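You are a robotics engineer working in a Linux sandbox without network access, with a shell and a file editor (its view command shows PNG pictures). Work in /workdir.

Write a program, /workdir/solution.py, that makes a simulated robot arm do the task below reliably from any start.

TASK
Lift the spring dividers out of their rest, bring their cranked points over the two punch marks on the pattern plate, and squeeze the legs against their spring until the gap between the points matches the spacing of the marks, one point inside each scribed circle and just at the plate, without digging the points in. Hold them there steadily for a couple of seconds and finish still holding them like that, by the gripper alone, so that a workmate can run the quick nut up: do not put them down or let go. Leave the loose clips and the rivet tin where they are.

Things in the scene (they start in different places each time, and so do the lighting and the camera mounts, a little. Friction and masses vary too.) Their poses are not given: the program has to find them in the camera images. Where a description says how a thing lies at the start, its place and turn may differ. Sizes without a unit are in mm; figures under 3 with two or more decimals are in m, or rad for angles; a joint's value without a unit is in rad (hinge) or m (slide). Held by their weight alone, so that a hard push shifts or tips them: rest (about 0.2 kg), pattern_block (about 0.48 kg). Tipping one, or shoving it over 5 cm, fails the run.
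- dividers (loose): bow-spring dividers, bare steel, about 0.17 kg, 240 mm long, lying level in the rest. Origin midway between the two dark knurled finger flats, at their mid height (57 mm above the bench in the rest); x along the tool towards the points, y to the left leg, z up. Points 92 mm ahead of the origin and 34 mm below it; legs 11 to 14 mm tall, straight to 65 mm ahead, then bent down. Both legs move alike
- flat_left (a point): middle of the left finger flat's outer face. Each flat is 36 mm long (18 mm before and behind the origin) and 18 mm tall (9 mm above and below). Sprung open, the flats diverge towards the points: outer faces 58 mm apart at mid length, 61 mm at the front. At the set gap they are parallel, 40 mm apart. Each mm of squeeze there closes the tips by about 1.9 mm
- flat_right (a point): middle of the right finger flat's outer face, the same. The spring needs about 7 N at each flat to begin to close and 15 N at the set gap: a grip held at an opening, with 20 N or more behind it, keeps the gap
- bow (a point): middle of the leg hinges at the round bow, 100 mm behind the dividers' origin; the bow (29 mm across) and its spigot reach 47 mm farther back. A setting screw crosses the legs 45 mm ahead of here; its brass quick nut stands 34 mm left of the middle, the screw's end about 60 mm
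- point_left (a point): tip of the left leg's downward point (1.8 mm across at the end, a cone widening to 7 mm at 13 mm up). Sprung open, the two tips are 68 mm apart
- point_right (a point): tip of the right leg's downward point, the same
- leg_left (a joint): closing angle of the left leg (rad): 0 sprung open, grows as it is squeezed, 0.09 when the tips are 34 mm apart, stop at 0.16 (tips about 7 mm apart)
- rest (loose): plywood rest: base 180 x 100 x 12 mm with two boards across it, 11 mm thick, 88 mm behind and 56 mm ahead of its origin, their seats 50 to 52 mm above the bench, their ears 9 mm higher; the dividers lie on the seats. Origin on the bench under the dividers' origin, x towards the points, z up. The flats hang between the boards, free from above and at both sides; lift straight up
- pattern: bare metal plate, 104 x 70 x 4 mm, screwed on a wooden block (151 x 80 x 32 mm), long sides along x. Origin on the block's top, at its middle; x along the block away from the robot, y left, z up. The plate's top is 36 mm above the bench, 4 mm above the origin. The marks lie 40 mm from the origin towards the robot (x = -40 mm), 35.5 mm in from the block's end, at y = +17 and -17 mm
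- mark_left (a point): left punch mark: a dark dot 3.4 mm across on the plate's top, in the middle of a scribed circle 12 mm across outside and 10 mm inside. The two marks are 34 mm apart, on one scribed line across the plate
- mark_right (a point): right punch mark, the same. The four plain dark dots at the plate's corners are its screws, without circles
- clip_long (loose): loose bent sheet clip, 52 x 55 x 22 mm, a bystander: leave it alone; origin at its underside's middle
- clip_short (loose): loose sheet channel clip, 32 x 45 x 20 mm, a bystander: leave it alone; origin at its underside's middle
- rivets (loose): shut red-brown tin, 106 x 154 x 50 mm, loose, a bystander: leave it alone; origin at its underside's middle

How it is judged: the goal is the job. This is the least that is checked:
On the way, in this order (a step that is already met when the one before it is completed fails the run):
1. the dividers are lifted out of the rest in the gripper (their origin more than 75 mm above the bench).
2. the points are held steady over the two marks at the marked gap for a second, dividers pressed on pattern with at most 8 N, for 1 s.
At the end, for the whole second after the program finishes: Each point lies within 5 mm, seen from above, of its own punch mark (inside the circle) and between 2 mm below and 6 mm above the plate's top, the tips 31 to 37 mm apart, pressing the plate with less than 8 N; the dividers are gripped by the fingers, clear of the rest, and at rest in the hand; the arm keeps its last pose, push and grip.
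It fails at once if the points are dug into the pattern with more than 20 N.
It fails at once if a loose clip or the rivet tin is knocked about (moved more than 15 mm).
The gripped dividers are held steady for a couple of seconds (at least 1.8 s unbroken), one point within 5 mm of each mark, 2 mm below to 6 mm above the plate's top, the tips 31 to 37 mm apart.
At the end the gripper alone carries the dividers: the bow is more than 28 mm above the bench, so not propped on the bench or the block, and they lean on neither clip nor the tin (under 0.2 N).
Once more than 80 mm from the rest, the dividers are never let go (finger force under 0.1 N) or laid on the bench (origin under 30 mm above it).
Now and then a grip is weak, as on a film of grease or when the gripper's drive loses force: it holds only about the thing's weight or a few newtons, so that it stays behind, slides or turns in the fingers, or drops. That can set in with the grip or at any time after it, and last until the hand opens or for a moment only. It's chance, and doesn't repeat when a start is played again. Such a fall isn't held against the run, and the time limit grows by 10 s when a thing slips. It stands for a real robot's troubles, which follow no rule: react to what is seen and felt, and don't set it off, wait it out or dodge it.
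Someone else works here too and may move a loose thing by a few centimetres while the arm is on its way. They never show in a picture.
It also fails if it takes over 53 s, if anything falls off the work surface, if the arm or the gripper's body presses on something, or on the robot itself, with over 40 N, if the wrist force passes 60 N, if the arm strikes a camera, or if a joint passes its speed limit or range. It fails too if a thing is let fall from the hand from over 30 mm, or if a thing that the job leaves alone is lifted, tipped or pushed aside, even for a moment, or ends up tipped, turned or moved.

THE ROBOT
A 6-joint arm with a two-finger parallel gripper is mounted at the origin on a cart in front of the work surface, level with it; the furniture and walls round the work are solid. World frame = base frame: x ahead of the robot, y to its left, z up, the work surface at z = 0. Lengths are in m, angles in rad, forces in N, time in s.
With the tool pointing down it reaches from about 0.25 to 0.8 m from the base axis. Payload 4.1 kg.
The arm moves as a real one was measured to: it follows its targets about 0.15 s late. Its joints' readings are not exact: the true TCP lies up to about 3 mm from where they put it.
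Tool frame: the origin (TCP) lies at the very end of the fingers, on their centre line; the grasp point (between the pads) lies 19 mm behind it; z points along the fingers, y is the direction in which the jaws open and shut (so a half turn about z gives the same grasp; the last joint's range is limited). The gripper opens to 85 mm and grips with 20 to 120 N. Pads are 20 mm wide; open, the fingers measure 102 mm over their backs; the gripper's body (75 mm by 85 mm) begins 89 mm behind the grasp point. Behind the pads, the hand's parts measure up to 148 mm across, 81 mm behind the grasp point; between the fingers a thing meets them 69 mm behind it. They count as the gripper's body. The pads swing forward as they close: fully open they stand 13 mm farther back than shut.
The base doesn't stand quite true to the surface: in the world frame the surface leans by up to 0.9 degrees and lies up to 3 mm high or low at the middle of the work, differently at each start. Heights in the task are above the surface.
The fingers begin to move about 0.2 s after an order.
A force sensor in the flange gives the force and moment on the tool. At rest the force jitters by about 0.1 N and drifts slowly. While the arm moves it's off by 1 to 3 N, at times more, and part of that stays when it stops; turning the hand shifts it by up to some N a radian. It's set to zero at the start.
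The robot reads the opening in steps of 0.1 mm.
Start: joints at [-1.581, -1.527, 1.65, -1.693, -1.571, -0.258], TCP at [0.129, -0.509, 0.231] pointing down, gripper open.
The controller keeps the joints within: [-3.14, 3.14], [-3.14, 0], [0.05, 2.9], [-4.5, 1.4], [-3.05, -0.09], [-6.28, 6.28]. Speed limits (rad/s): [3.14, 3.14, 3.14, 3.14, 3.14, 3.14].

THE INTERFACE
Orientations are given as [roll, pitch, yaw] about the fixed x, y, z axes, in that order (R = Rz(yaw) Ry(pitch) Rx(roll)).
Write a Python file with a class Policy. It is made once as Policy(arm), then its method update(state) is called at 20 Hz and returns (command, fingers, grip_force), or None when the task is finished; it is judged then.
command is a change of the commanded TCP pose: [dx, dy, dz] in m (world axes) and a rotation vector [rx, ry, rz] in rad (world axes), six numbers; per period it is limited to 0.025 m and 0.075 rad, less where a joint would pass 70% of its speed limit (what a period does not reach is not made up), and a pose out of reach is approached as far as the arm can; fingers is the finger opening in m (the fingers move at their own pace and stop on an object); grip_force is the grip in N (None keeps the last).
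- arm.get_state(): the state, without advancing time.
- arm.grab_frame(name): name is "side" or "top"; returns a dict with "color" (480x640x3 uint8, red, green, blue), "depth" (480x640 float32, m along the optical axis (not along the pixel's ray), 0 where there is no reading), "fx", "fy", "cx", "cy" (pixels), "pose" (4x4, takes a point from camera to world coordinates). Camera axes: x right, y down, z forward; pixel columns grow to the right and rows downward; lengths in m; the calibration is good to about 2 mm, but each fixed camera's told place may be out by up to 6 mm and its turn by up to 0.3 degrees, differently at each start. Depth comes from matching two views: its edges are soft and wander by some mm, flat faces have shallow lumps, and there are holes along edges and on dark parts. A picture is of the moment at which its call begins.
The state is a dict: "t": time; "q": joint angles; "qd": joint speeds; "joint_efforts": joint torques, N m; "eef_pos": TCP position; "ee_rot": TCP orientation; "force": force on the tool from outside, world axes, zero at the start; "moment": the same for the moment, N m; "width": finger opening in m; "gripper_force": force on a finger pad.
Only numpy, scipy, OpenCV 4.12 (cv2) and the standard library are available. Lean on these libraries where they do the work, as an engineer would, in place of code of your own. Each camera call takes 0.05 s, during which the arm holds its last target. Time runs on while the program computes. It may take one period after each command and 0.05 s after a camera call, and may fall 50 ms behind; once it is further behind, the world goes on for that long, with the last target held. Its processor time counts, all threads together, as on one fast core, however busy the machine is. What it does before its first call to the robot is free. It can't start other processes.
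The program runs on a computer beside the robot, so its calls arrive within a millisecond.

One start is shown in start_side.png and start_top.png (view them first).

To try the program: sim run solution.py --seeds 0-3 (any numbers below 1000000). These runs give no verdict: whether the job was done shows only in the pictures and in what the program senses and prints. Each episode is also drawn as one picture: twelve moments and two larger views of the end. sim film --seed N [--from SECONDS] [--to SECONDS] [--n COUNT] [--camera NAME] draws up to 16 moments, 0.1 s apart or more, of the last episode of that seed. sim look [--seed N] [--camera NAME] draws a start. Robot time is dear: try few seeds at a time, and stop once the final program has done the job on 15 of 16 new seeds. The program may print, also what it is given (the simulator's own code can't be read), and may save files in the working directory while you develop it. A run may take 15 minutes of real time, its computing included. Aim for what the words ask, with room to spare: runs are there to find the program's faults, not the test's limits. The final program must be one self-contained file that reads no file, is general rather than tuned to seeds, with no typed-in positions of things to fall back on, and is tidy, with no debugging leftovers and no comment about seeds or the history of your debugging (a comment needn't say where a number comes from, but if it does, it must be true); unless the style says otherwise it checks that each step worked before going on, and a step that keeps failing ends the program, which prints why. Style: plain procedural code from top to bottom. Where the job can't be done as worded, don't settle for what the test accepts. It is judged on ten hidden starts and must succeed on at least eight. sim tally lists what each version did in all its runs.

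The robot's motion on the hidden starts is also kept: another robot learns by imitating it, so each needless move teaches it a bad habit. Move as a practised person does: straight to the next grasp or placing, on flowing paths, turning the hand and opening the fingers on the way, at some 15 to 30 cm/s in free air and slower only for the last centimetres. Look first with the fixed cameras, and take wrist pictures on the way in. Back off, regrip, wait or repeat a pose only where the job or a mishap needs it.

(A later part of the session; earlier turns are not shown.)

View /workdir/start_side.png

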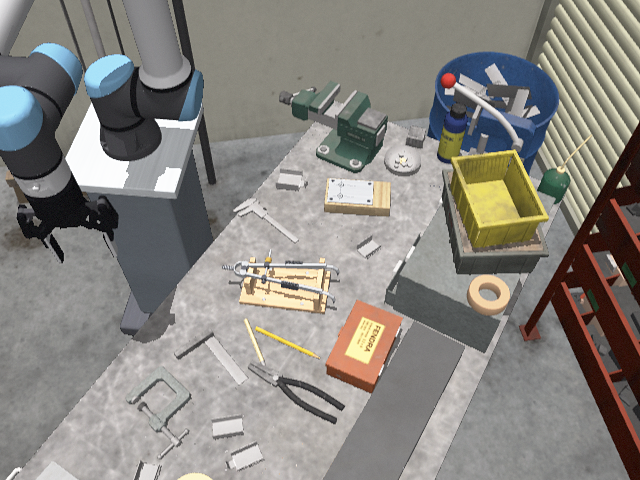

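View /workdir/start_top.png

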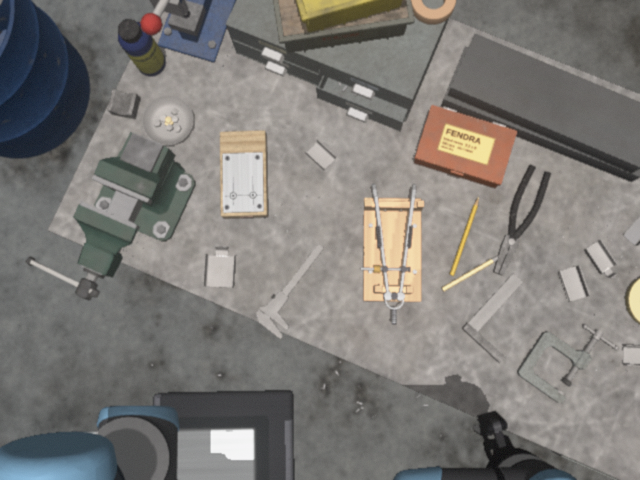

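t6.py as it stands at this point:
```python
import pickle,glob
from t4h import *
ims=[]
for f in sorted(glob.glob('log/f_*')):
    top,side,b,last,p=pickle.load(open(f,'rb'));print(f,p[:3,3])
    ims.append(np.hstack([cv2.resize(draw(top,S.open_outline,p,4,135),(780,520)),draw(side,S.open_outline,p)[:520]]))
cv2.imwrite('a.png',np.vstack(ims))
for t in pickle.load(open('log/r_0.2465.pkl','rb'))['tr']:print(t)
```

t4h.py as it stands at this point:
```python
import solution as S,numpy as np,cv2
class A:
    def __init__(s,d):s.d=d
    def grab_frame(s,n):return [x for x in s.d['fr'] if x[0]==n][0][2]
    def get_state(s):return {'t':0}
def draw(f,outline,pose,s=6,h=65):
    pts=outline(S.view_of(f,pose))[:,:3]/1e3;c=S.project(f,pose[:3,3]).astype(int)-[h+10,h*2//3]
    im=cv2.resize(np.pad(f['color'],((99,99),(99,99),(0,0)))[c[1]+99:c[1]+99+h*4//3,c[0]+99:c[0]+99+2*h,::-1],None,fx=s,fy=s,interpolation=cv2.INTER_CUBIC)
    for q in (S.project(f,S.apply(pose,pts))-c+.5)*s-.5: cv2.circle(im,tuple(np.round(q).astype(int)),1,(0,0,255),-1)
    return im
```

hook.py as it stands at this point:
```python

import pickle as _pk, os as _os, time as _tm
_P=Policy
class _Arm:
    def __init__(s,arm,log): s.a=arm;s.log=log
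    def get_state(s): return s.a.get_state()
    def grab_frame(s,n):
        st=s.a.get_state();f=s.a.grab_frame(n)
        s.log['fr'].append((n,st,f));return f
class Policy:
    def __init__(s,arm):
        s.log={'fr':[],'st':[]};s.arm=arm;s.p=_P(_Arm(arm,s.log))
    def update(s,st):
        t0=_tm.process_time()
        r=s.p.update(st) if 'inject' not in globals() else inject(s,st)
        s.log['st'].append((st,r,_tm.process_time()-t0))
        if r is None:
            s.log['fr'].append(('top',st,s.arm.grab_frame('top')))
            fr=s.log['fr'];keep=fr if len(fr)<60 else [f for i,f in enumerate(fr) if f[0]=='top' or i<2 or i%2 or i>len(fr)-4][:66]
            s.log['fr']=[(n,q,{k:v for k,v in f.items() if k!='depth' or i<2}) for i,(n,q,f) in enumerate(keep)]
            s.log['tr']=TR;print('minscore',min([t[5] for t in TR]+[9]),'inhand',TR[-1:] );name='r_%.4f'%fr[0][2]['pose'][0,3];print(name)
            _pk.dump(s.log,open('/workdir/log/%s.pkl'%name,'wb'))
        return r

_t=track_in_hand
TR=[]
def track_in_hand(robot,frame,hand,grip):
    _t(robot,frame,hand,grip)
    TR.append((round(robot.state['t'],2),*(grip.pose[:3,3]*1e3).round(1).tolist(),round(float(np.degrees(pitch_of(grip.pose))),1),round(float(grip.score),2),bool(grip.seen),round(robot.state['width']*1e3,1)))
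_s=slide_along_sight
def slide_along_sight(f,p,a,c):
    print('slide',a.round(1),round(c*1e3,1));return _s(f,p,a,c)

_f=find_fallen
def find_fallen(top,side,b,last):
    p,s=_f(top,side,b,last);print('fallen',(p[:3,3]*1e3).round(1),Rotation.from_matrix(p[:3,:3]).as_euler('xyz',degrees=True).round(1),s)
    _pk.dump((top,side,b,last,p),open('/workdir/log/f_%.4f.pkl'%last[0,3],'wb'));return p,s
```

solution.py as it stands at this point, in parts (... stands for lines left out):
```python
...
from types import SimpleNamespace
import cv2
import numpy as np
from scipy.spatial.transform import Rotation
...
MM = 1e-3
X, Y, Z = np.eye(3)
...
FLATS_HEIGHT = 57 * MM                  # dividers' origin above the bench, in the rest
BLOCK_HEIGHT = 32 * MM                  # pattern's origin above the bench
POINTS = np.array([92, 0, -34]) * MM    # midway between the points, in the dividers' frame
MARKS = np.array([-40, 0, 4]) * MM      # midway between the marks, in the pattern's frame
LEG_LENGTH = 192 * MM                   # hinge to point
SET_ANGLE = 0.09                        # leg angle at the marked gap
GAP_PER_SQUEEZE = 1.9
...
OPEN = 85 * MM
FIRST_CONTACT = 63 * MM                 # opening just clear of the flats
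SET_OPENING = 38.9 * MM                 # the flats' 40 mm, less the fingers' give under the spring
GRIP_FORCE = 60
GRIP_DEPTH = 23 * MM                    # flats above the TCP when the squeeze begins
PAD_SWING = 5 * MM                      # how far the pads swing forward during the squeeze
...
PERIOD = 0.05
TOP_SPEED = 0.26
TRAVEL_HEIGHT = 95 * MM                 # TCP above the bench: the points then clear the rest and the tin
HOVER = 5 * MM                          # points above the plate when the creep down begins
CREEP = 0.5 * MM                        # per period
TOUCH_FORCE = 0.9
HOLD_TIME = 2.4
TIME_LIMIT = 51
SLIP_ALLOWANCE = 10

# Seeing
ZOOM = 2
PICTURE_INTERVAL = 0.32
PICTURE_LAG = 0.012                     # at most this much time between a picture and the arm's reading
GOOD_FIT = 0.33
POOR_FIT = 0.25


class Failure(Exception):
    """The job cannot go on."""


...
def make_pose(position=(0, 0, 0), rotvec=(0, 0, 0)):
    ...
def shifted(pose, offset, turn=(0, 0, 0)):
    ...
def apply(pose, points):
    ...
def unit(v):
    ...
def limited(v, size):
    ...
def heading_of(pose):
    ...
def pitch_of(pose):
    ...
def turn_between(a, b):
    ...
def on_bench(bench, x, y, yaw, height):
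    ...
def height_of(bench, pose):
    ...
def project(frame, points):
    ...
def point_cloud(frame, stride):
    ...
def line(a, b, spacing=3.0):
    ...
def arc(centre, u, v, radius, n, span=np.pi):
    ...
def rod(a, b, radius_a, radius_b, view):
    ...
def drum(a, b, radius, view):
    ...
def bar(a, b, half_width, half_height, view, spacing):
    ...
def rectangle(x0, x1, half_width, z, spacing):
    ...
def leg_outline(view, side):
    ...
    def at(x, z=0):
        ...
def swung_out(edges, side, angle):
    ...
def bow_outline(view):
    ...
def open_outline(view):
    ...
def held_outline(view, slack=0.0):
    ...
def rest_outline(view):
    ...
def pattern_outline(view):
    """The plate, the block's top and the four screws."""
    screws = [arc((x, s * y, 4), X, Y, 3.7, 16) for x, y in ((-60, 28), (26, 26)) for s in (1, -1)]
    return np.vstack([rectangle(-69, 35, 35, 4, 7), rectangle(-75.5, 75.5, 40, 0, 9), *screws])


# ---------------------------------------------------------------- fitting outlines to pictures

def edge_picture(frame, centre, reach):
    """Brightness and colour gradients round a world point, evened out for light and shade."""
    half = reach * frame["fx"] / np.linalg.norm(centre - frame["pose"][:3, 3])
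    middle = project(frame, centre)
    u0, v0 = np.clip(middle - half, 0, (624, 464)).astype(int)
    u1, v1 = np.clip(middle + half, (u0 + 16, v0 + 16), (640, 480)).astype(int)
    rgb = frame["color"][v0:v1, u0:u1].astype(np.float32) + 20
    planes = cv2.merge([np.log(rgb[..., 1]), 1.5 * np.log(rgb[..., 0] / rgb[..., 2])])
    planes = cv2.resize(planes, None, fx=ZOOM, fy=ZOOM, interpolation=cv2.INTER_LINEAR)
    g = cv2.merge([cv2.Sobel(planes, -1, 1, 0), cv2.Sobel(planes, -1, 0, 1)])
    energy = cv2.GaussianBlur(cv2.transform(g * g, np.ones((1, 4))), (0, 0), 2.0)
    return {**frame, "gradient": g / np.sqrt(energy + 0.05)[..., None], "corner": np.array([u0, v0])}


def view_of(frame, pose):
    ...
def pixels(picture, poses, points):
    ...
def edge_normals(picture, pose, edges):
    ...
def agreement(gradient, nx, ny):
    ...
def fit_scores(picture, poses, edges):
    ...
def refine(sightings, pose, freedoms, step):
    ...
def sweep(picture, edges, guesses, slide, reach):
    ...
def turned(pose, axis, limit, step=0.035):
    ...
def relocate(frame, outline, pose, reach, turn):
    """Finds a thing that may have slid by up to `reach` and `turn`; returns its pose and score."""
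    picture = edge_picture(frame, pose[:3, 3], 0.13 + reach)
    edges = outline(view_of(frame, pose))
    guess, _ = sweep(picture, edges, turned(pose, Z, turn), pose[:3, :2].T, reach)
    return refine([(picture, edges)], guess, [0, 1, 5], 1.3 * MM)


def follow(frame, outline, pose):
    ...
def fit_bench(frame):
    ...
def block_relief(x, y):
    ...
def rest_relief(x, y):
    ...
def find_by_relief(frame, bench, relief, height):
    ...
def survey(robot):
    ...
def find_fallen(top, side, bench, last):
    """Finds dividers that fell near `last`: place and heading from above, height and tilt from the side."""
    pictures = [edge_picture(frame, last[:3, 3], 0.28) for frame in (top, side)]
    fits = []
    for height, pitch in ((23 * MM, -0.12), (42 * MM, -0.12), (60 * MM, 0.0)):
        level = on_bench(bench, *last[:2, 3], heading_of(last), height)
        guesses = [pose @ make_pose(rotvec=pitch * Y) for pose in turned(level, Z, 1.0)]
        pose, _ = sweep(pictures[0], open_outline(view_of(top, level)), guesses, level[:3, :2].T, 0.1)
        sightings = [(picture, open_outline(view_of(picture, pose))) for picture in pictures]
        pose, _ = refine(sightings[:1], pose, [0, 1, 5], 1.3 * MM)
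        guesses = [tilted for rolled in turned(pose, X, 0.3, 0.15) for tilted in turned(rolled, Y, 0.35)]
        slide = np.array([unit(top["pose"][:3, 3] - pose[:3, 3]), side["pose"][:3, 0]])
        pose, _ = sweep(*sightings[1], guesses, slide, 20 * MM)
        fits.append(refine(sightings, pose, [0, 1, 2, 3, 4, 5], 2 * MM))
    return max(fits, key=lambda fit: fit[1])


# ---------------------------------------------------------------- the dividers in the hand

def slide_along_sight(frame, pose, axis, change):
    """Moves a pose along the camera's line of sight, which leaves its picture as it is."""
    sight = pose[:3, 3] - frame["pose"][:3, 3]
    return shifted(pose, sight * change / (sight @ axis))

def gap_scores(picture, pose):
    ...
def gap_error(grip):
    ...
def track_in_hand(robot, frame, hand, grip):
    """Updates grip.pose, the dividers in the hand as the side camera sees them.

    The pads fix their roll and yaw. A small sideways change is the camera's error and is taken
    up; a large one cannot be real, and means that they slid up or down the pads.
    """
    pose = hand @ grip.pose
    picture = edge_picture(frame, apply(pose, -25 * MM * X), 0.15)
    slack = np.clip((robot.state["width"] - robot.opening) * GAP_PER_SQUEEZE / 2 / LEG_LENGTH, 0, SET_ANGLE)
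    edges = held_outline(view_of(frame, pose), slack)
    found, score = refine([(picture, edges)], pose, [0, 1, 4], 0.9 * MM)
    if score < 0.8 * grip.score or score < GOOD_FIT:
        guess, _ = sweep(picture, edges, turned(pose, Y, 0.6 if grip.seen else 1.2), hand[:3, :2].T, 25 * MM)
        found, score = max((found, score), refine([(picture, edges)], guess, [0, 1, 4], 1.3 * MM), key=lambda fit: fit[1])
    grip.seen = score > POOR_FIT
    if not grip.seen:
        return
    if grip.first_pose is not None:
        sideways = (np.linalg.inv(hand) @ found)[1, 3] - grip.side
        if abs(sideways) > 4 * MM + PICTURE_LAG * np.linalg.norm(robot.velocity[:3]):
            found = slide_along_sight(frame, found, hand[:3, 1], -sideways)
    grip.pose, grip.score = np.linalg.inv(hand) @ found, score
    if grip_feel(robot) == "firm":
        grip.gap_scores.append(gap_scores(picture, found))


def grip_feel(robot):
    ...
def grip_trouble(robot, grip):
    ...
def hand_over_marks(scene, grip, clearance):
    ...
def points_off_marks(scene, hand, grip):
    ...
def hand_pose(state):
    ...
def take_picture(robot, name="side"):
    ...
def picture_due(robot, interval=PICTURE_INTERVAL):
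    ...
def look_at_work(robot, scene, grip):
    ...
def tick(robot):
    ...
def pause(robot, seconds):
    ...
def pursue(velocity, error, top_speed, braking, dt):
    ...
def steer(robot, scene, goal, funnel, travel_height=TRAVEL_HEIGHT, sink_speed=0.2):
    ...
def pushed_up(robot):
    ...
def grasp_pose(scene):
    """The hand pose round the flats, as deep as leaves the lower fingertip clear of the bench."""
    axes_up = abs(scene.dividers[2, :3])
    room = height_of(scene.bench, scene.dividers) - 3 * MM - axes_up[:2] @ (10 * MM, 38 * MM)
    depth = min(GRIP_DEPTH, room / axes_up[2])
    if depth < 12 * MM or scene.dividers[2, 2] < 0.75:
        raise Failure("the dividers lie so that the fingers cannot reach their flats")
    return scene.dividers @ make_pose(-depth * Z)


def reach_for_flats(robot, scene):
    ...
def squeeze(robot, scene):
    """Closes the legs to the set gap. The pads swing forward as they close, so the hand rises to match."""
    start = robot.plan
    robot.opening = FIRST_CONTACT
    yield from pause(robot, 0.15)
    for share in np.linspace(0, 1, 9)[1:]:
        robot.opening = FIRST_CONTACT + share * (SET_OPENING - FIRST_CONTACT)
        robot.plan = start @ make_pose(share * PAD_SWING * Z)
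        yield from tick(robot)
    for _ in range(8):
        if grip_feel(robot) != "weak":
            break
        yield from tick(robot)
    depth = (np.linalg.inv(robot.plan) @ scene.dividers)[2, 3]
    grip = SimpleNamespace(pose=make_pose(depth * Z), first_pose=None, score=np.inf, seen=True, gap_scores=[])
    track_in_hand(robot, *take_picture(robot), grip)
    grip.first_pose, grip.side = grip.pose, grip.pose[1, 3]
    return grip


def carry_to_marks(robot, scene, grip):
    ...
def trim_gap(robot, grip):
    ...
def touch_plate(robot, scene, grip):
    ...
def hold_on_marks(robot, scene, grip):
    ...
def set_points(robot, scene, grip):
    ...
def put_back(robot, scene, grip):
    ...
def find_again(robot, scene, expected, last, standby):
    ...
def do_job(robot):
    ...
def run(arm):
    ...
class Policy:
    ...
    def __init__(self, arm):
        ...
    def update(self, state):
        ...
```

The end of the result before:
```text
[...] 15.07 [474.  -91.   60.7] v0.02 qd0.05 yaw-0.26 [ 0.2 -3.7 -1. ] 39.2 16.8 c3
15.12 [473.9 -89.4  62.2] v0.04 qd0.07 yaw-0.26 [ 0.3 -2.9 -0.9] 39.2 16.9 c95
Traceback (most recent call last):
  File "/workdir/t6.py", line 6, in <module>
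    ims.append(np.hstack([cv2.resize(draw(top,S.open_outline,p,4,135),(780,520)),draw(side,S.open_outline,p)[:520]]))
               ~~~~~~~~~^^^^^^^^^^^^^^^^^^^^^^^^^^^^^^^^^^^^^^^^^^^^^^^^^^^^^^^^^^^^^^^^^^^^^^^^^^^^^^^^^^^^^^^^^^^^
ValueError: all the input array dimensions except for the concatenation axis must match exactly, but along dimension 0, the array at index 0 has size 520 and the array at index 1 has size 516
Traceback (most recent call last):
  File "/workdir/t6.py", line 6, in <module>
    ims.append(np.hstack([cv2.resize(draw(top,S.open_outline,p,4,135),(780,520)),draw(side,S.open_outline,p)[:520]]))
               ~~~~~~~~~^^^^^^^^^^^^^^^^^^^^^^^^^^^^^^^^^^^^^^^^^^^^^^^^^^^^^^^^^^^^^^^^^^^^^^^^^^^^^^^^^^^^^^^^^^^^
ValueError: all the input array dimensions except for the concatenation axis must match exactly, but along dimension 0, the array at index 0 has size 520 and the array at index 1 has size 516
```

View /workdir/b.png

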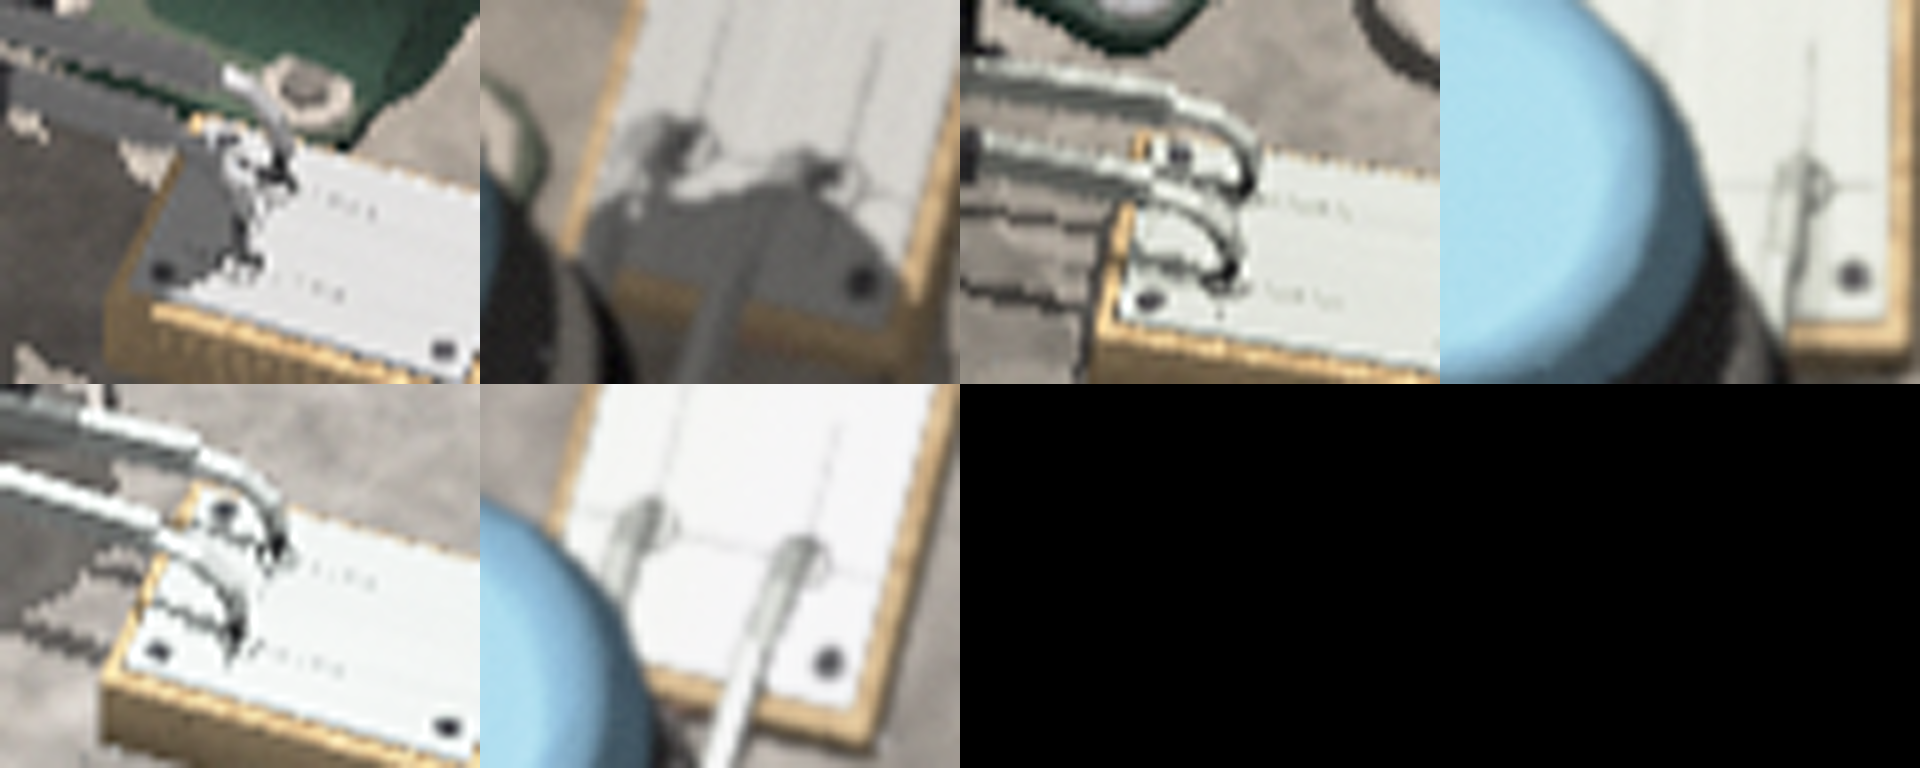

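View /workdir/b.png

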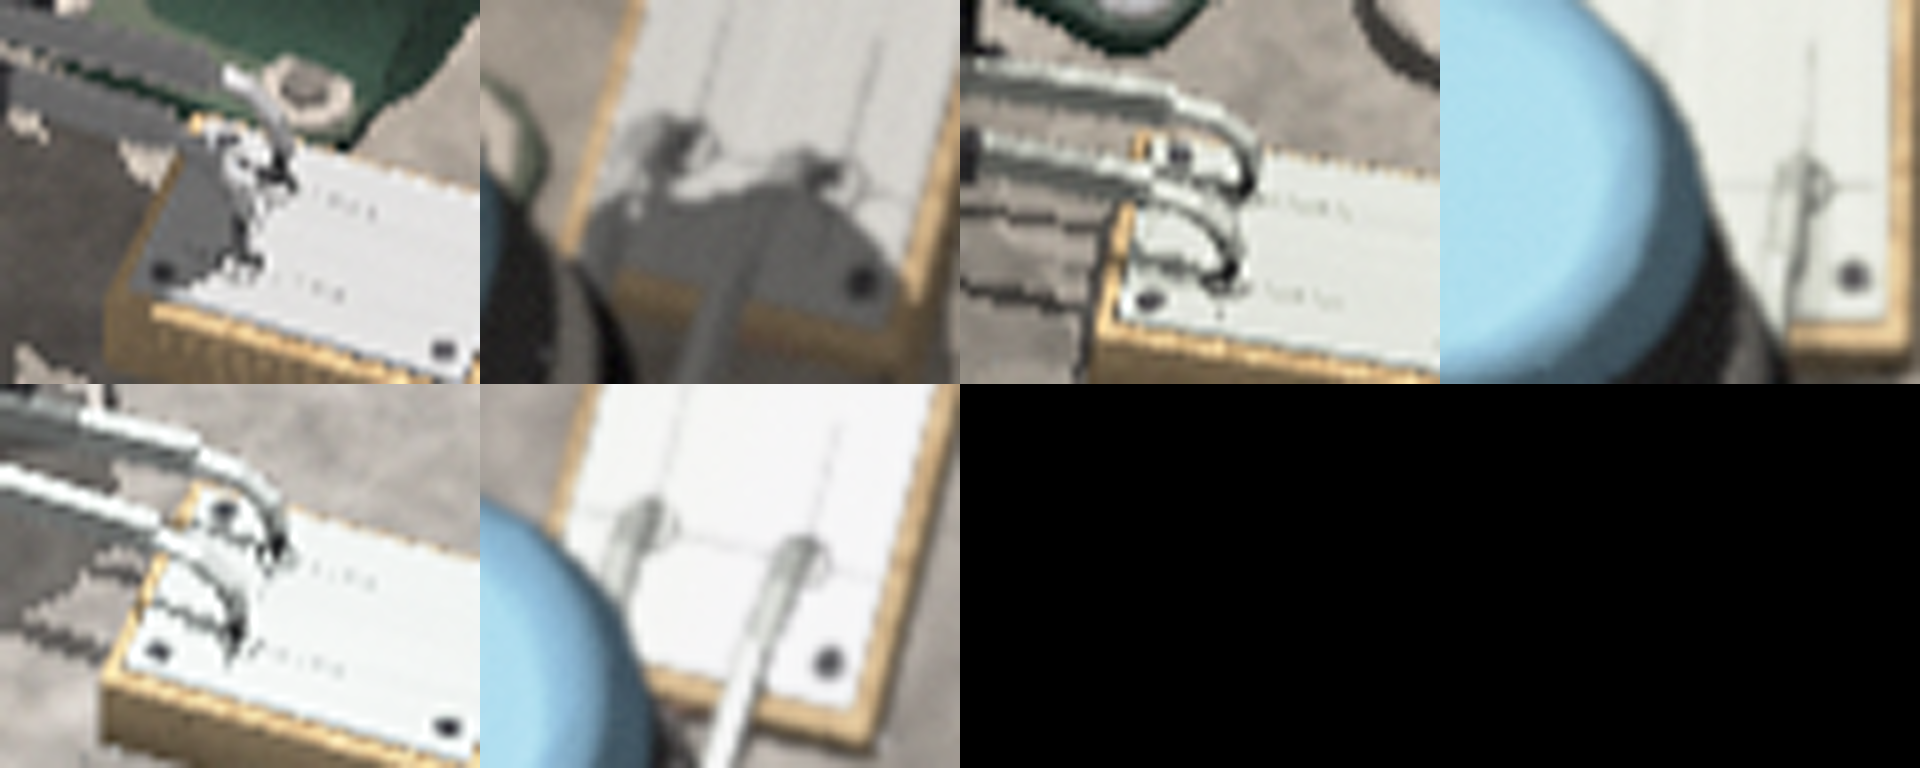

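```bash
cd /workdir; sed -i 's/(780,520))/(780,516))/' t6.py; python3 t6.py
cat > t7.py <<'E'
import solution as S,numpy as np,pickle,glob,cv2,sys,re
from t4h import *
src=open('solution.py').read()
for eps in('0.05','0.015'):
  G={};exec(src.replace('energy + 0.05','energy + '+eps),G);print(eps)
  for f in sorted(glob.glob('log/r_*')):
    L=pickle.load(open(f,'rb'))
    if 'tr' not in L:continue
    r=S.SimpleNamespace(arm=A(L),camera_fix={});sc=S.survey(r);a=[];b=[];c=[]
    for t in L['tr'][-12:-4]:
        n,st,fr=min((x for x in L['fr'] if x[0]=='side'),key=lambda x:abs(x[1]['t']-t[0]));fr={**fr,'pose':r.camera_fix['side']@fr['pose']}
        if abs(st['t']-t[0])>.03 or t[-1]>41:continue
        P=S.hand_pose(st)@S.make_pose(np.array(t[1:4])/1e3,np.radians(t[4])*S.Y)
        pic=G['edge_picture'](fr,S.apply(P,-.025*S.X),.15);e=S.held_outline(S.view_of(fr,P))
        a.append(S.refine([(pic,e)],P,[0,1,4],.0009)[1])
        b.append(max(S.refine([(pic,e)],P@S.make_pose(np.array(d)/1e3,p*S.Y),[0,1,4],.0009)[1] for d,p in(((0,0,6),0),((0,0,-6),0),((0,0,0),.09),((0,0,0),-.09),((0,0,-12),0))))
        c.append(max(S.refine([(pic,e)],P@S.make_pose(np.array(d)/1e3,p*S.Y),[0,1,4],.0009)[1] for d,p in(((7,0,0),0),((-7,0,0),0))))
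    if a:print(f,'true min %.2f'%min(a),'false max %.2f ratio %.2f'%(max(b),max(np.array(b)/a)),'along ratio %.2f'%max(np.array(c)/a))
E
OMP_NUM_THREADS=1 python3 t7.py
```

View /workdir/a.png

```text
log/f_0.4329.pkl [ 0.43164968 -0.24566207  0.02205325]
log/f_0.4421.pkl [ 0.44314964 -0.29849474  0.02820324]
log/f_0.4478.pkl [ 0.45331824 -0.30677023  0.03122237]
log/f_0.5042.pkl [ 0.49505492 -0.27773718  0.02199816]
(3.03, -1.2, 4.6, 18.0, -2.0, 0.53, True, 39.4)
(3.38, -1.6, 2.8, 18.0, -1.4, 0.52, True, 39.2)
(3.73, -0.4, -2.4, 18.0, -1.2, 0.54, True, 65.6)
(11.97, -3.8, 8.6, 7.6, -0.7, 0.4, True, 39.8)
(12.32, -5.1, 10.7, 7.6, -0.9, 0.39, True, 39.3)
(12.68, -3.3, 8.6, 7.7, -0.7, 0.36, True, 39.2)
(13.03, -1.6, 4.8, 7.7, 0.0, 0.32, True, 39.2)
(13.38, -2.1, 6.1, 7.7, 0.2, 0.3, True, 39.2)
(14.93, -3.0, 8.6, 2.6, 0.5, 0.31, True, 39.2)
(15.12, 3.2, -5.9, 18.2, 2.6, 0.32, True, 39.2)
(15.97, 3.2, -5.5, 18.2, 2.4, 0.29, True, 39.2)
(16.32, 2.0, -3.6, 15.4, 0.7, 0.28, True, 39.2)
(16.68, 2.2, -3.9, 15.4, 0.9, 0.28, True, 39.2)
(17.02, 2.2, -3.9, 15.4, 0.9, 0.28, True, 39.2)
(17.38, 2.2, -3.8, 15.4, 0.6, 0.28, True, 39.2)
(17.73, 2.1, -2.7, 15.5, 2.2, 0.28, True, 39.2)
(18.07, 2.1, -3.6, 15.5, 1.0, 0.28, True, 39.2)
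0.05
log/r_0.2465.pkl true min 0.28 false max 0.29 ratio 0.91 along ratio 0.74
log/r_0.2596.pkl true min 0.51 false max 0.44 ratio 0.85 along ratio 0.54
log/r_0.2601.pkl true min 0.31 false max 0.36 ratio 0.94 along ratio 0.86
log/r_0.2622.pkl true min 0.46 false max 0.49 ratio 1.01 along ratio 0.74
log/r_0.2691.pkl true min 0.40 false max 0.44 ratio 0.99 along ratio 0.74
log/r_0.2696.pkl true min 0.41 false max 0.43 ratio 1.01 along ratio 0.74
log/r_0.2698.pkl true min 0.46 false max 0.44 ratio 0.81 along ratio 0.53
log/r_0.2753.pkl true min 0.49 false max 0.48 ratio 0.92 along ratio 0.62
log/r_0.2807.pkl true min 0.47 false max 0.46 ratio 0.96 along ratio 0.50
log/r_0.2844.pkl true min 0.46 false max 0.47 ratio 0.87 along ratio 0.57
log/r_0.2918.pkl true min 0.45 false max 0.46 ratio 0.90 along ratio 0.60
log/r_0.2960.pkl true min 0.34 false max 0.41 ratio 0.88 along ratio 0.75
log/r_0.3049.pkl true min 0.35 false max 0.41 ratio 0.91 along ratio 0.79
log/r_0.3067.pkl true min 0.40 false max 0.42 ratio 0.94 along ratio 0.72
0.015
log/r_0.2465.pkl true min 0.29 false max 0.31 ratio 0.91 along ratio 0.75
log/r_0.2596.pkl true min 0.53 false max 0.46 ratio 0.85 along ratio 0.54
log/r_0.2601.pkl true min 0.32 false max 0.37 ratio 0.94 along ratio 0.86
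log/r_0.2622.pkl true min 0.49 false max 0.51 ratio 1.00 along ratio 0.73
log/r_0.2691.pkl true min 0.42 false max 0.44 ratio 0.99 along ratio 0.74
log/r_0.2696.pkl true min 0.42 false max 0.44 ratio 1.01 along ratio 0.74
log/r_0.2698.pkl true min 0.48 false max 0.45 ratio 0.81 along ratio 0.53
log/r_0.2753.pkl true min 0.50 false max 0.50 ratio 0.92 along ratio 0.62
log/r_0.2807.pkl true min 0.49 false max 0.47 ratio 0.96 along ratio 0.50
log/r_0.2844.pkl true min 0.48 false max 0.48 ratio 0.87 along ratio 0.57
log/r_0.2918.pkl true min 0.46 false max 0.47 ratio 0.90 along ratio 0.60
log/r_0.2960.pkl true min 0.36 false max 0.43 ratio 0.88 along ratio 0.75
log/r_0.3049.pkl true min 0.37 false max 0.42 ratio 0.91 along ratio 0.80
log/r_0.3067.pkl true min 0.42 false max 0.43 ratio 0.94 along ratio 0.72
```

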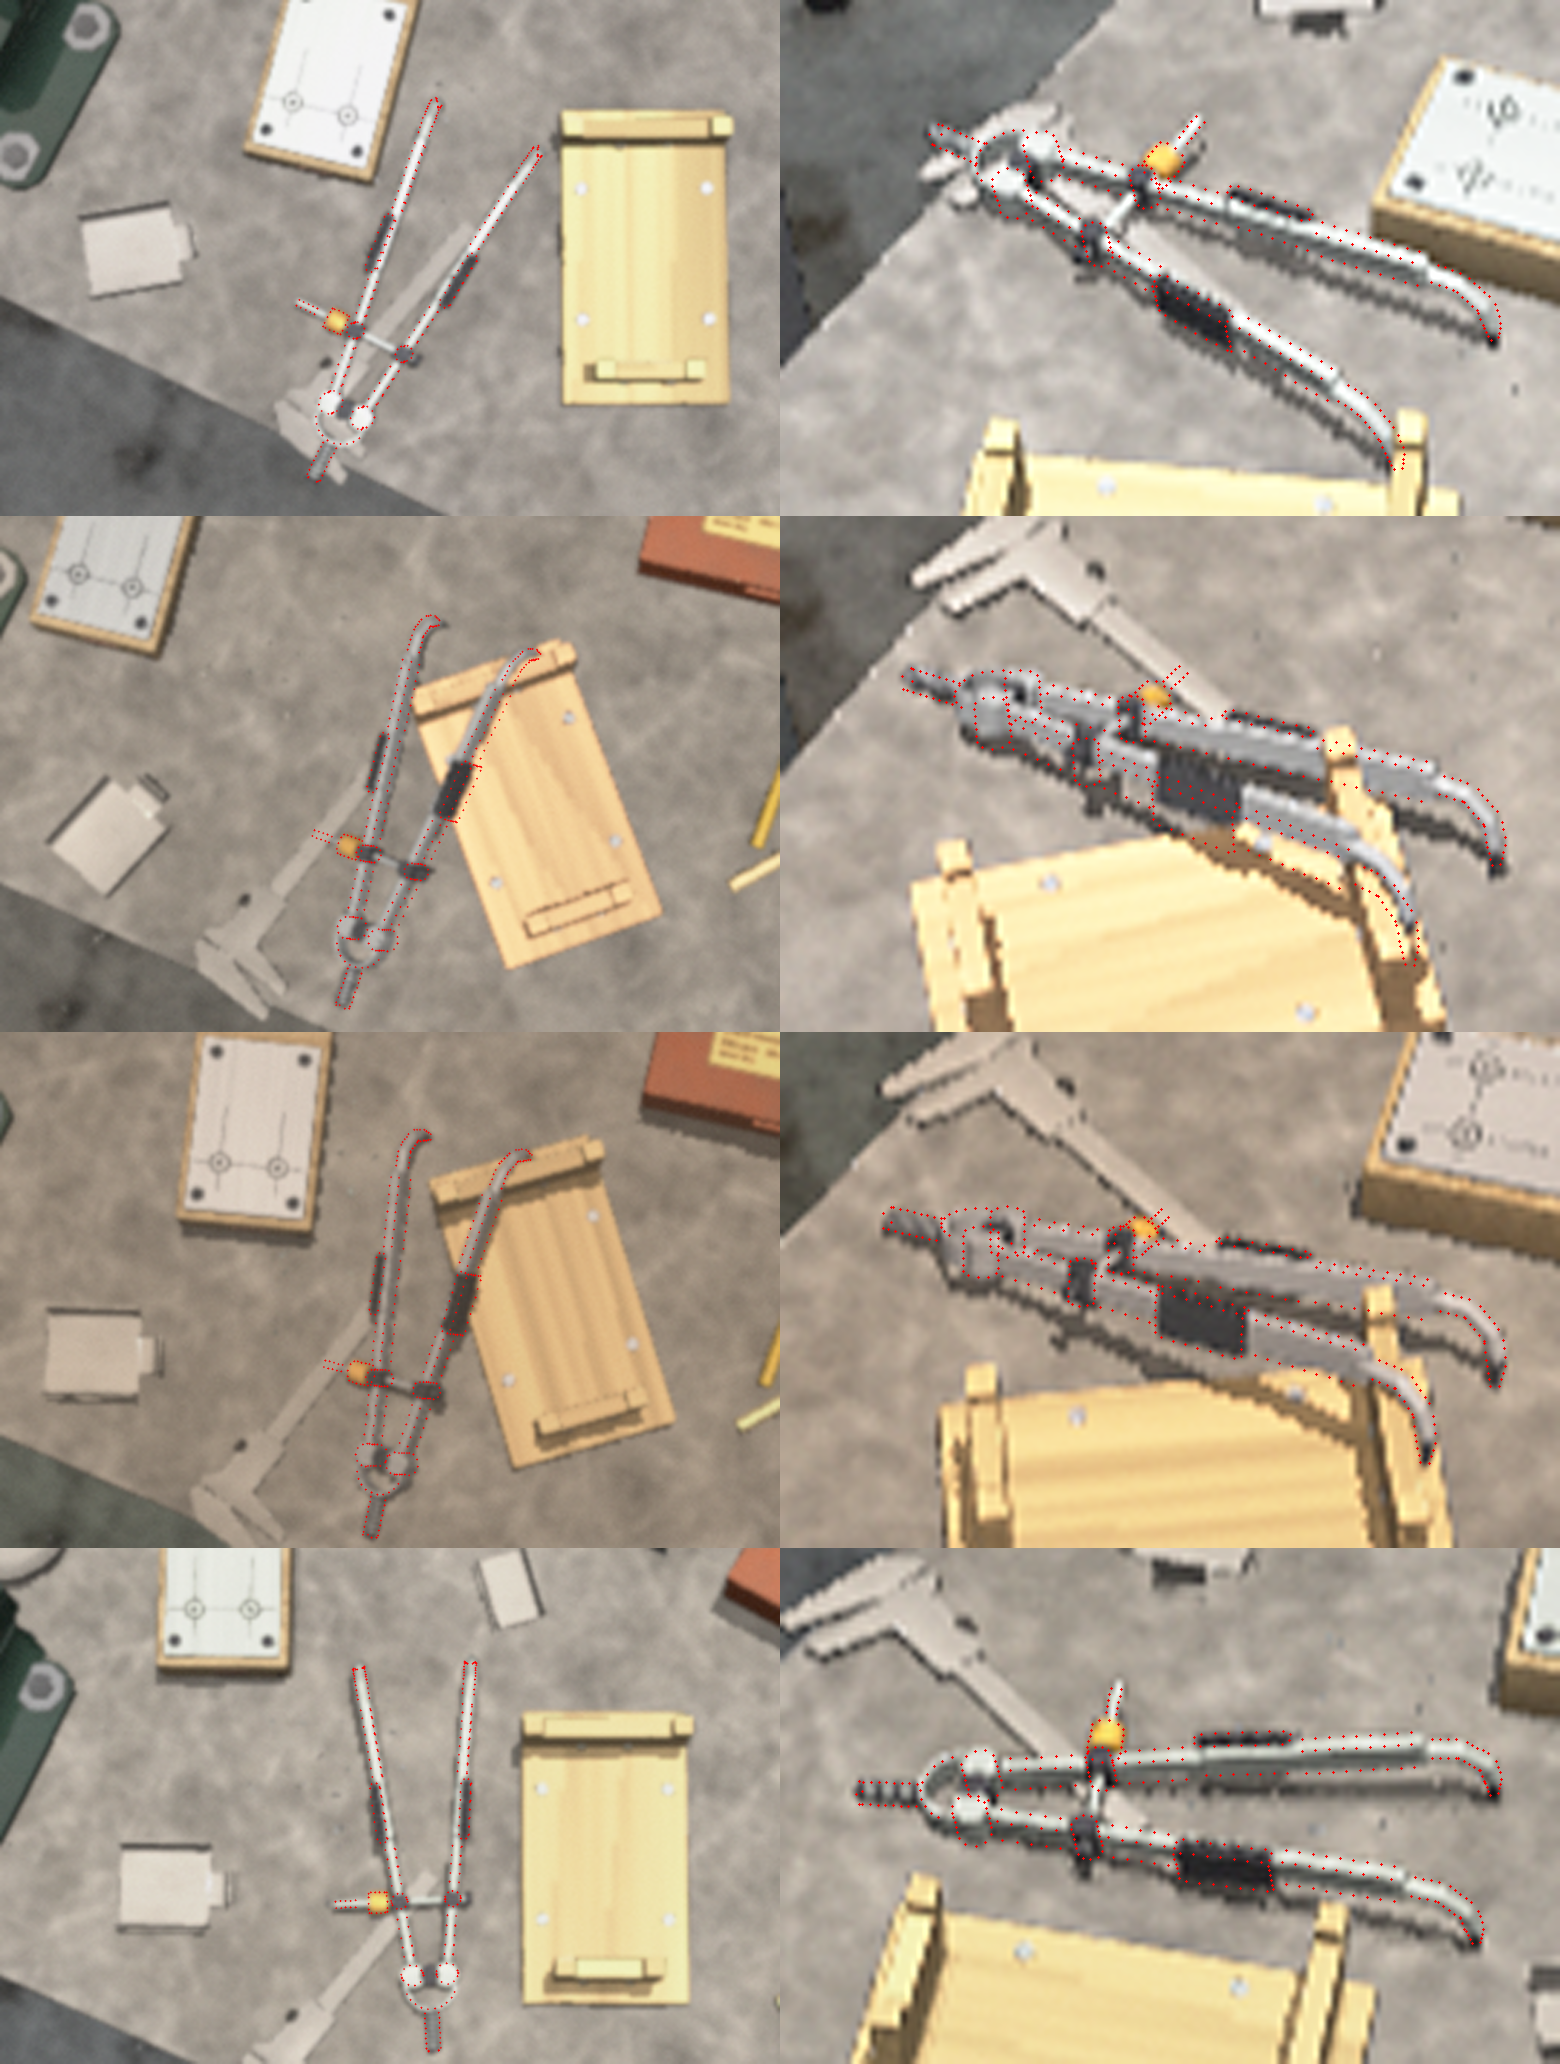

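```bash
cd /workdir; python3 - <<'E'
s=open('/workdir/solution.py').read()
def rep(a,b):
    global s
    assert s.count(a)==1,a
    s=s.replace(a,b)
rep("energy + 0.05","energy + 0.02")
rep('''    found, score = refine([(picture, edges)], pose, [0, 1, 4], 0.9 * MM)
    if score < 0.8 * grip.score or score < GOOD_FIT:
        guess, _ = sweep(picture, edges, turned(pose, Y, 0.6 if grip.seen else 1.2), hand[:3, :2].T, 25 * MM)
        found, score = max((found, score), refine([(picture, edges)], guess, [0, 1, 4], 1.3 * MM), key=lambda fit: fit[1])
''','''    found, score = refine([(picture, edges)], pose, [0, 1, 4], 0.9 * MM)
    guesses = turned(pose, Y, 0.3 if score > POOR_FIT else 1.0, 0.025)
    guess, _ = sweep(picture, edges, guesses, hand[:3, :2].T, 20 * MM)
    moved, moved_score = refine([(picture, edges)], guess, [0, 1, 4], 0.9 * MM)
    if moved_score > 1.03 * score:
        found, score = moved, moved_score
''')
rep("grip.pose, grip.score = np.linalg.inv(hand) @ found, score","grip.pose = np.linalg.inv(hand) @ found")
rep(" score=np.inf, seen"," seen")
rep("POOR_FIT = 0.25","POOR_FIT = 0.22")
a=s.index("    fits = []\n    for height, pitch");b=s.index("# ---------------------------------------------------------------- the dividers in the hand")
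s=s[:a]+'''    places = []
    for height in (25 * MM, 50 * MM):
        level = on_bench(bench, *last[:2, 3], heading_of(last), height)
        guesses = [pose @ make_pose(rotvec=-0.12 * Y) for pose in turned(level, Z, 1.0)]
        places.append(sweep(pictures[0], open_outline(view_of(top, level)), guesses, level[:3, :2].T, 0.1))
    place, _ = max(places, key=lambda fit: fit[1])

    fits = []
    slide = np.array([unit(top["pose"][:3, 3] - place[:3, 3]), side["pose"][:3, 0]])
    for pose in turned(place, X, 0.75, 0.125):
        sightings = [(picture, open_outline(view_of(picture, pose))) for picture in pictures]
        pose, _ = sweep(*sightings[0], turned(pose, Z, 0.07), level[:3, :2].T, 12 * MM)
        pose, _ = sweep(*sightings[1], turned(pose, Y, 0.35), slide, 25 * MM)
        fits.append(refine(sightings, pose, [0, 1, 2, 3, 4, 5], 1.5 * MM))
    return max(fits, key=lambda fit: fit[1])


'''+s[b:]
rep('''- 3 * MM - axes_up[:2] @ (10 * MM, 38 * MM)
    depth = min(GRIP_DEPTH, room / axes_up[2])''','''- 6 * MM - axes_up[:2] @ (10 * MM, 37 * MM)
    depth = min(GRIP_DEPTH, room / axes_up[2] + PAD_SWING)''')
rep("depth < 12 * MM","depth < 10 * MM")
open('/workdir/solution.py','w').write(s)
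h=open('/workdir/hook.py').read().replace("round(float(grip.score),2)","round(float(SC[0]),2)")
h+='''
SC=[0];_r=refine
def refine(*a):
    p,s=_r(*a);SC[0]=s;return p,s
'''
open('/workdir/hook.py','w').write(h)
E
cat > t8.py <<'E'
import solution as S,numpy as np,pickle,glob,time
from t4h import *
for f in sorted(glob.glob('log/f_*')):
    top,side,b,last,p=pickle.load(open(f,'rb'));t=time.process_time();p,s=S.find_fallen(top,side,b,last)
    print((p[:3,3]*1e3).round(1),S.Rotation.from_matrix(p[:3,:3]).as_euler('xyz',degrees=True).round(1),s,time.process_time()-t)
rng=np.random.default_rng(0);T=[]
for f in sorted(glob.glob('log/r_*')):
    L=pickle.load(open(f,'rb'))
    if 'tr' not in L:continue
    r=S.SimpleNamespace(arm=A(L),camera_fix={});sc=S.survey(r);E=[]
    for t in L['tr'][-13:-3]:
        n,st,fr=min((x for x in L['fr'] if x[0]=='side'),key=lambda x:abs(x[1]['t']-t[0]));fr={**fr,'pose':r.camera_fix['side']@fr['pose']}
        if abs(st['t']-t[0])>.03 or t[-1]>41:continue
        H=S.make_pose(np.array(t[1:4])/1e3,np.radians(t[4])*S.Y);hand=S.hand_pose(st)
        for k in range(5):
            g=S.SimpleNamespace(pose=H@S.make_pose((rng.uniform(-.006,.006),0,rng.uniform(0,.009)),rng.normal(0,.1)*S.Y) if k else H,first_pose=None,gap_scores=[])
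            t0=time.process_time();S.track_in_hand(S.SimpleNamespace(state=st,opening=.0389,velocity=np.zeros(6)),fr,hand,g);T.append(time.process_time()-t0)
            E.append(np.linalg.norm(S.project(fr,S.apply(hand@g.pose,S.POINTS))-S.project(fr,S.apply(hand@H,S.POINTS))))
    if E:E=np.array(E);print(f,len(E),'px: median %.2f max %.2f n>0.7 %d; unperturbed max %.2f'%(np.median(E),E.max(),(E>.7).sum(),E[::5].max()))
print(np.mean(T))
E
OMP_NUM_THREADS=1 python3 t8.py
```

```text
[ 431.1 -245.4   21.9] [  0.8  -7.1 -24.7] 0.6050626 3.5647534659999995
[ 443.2 -297.    31.5] [-27.3 -10.7 -19.6] 0.51872927 3.9138093739999995
[ 453.4 -307.    31.5] [-26.9  -9.  -13.6] 0.5422314 3.5355456160000003
[ 494.9 -277.7   22. ] [ 0.1 -7.9  2.6] 0.65846735 3.044671591
log/r_0.2465.pkl 50 px: median 0.50 max 3.54 n>0.7 17; unperturbed max 0.22
log/r_0.2596.pkl 45 px: median 0.17 max 0.46 n>0.7 0; unperturbed max 0.11
log/r_0.2601.pkl 40 px: median 0.15 max 0.67 n>0.7 0; unperturbed max 0.25
log/r_0.2622.pkl 45 px: median 0.20 max 0.63 n>0.7 0; unperturbed max 0.22
log/r_0.2691.pkl 20 px: median 0.20 max 0.76 n>0.7 1; unperturbed max 0.16
log/r_0.2696.pkl 45 px: median 0.20 max 0.62 n>0.7 0; unperturbed max 0.24
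log/r_0.2698.pkl 50 px: median 0.15 max 0.82 n>0.7 1; unperturbed max 0.16
log/r_0.2753.pkl 45 px: median 0.15 max 0.41 n>0.7 0; unperturbed max 0.00
log/r_0.2807.pkl 40 px: median 0.14 max 0.50 n>0.7 0; unperturbed max 0.14
log/r_0.2844.pkl 45 px: median 0.15 max 0.49 n>0.7 0; unperturbed max 0.12
log/r_0.2918.pkl 45 px: median 0.21 max 0.48 n>0.7 0; unperturbed max 0.10
log/r_0.2960.pkl 50 px: median 0.18 max 0.81 n>0.7 1; unperturbed max 0.21
log/r_0.3049.pkl 45 px: median 0.16 max 0.42 n>0.7 0; unperturbed max 0.21
log/r_0.3067.pkl 45 px: median 0.12 max 0.66 n>0.7 0; unperturbed max 0.13
0.032819279226229604
```

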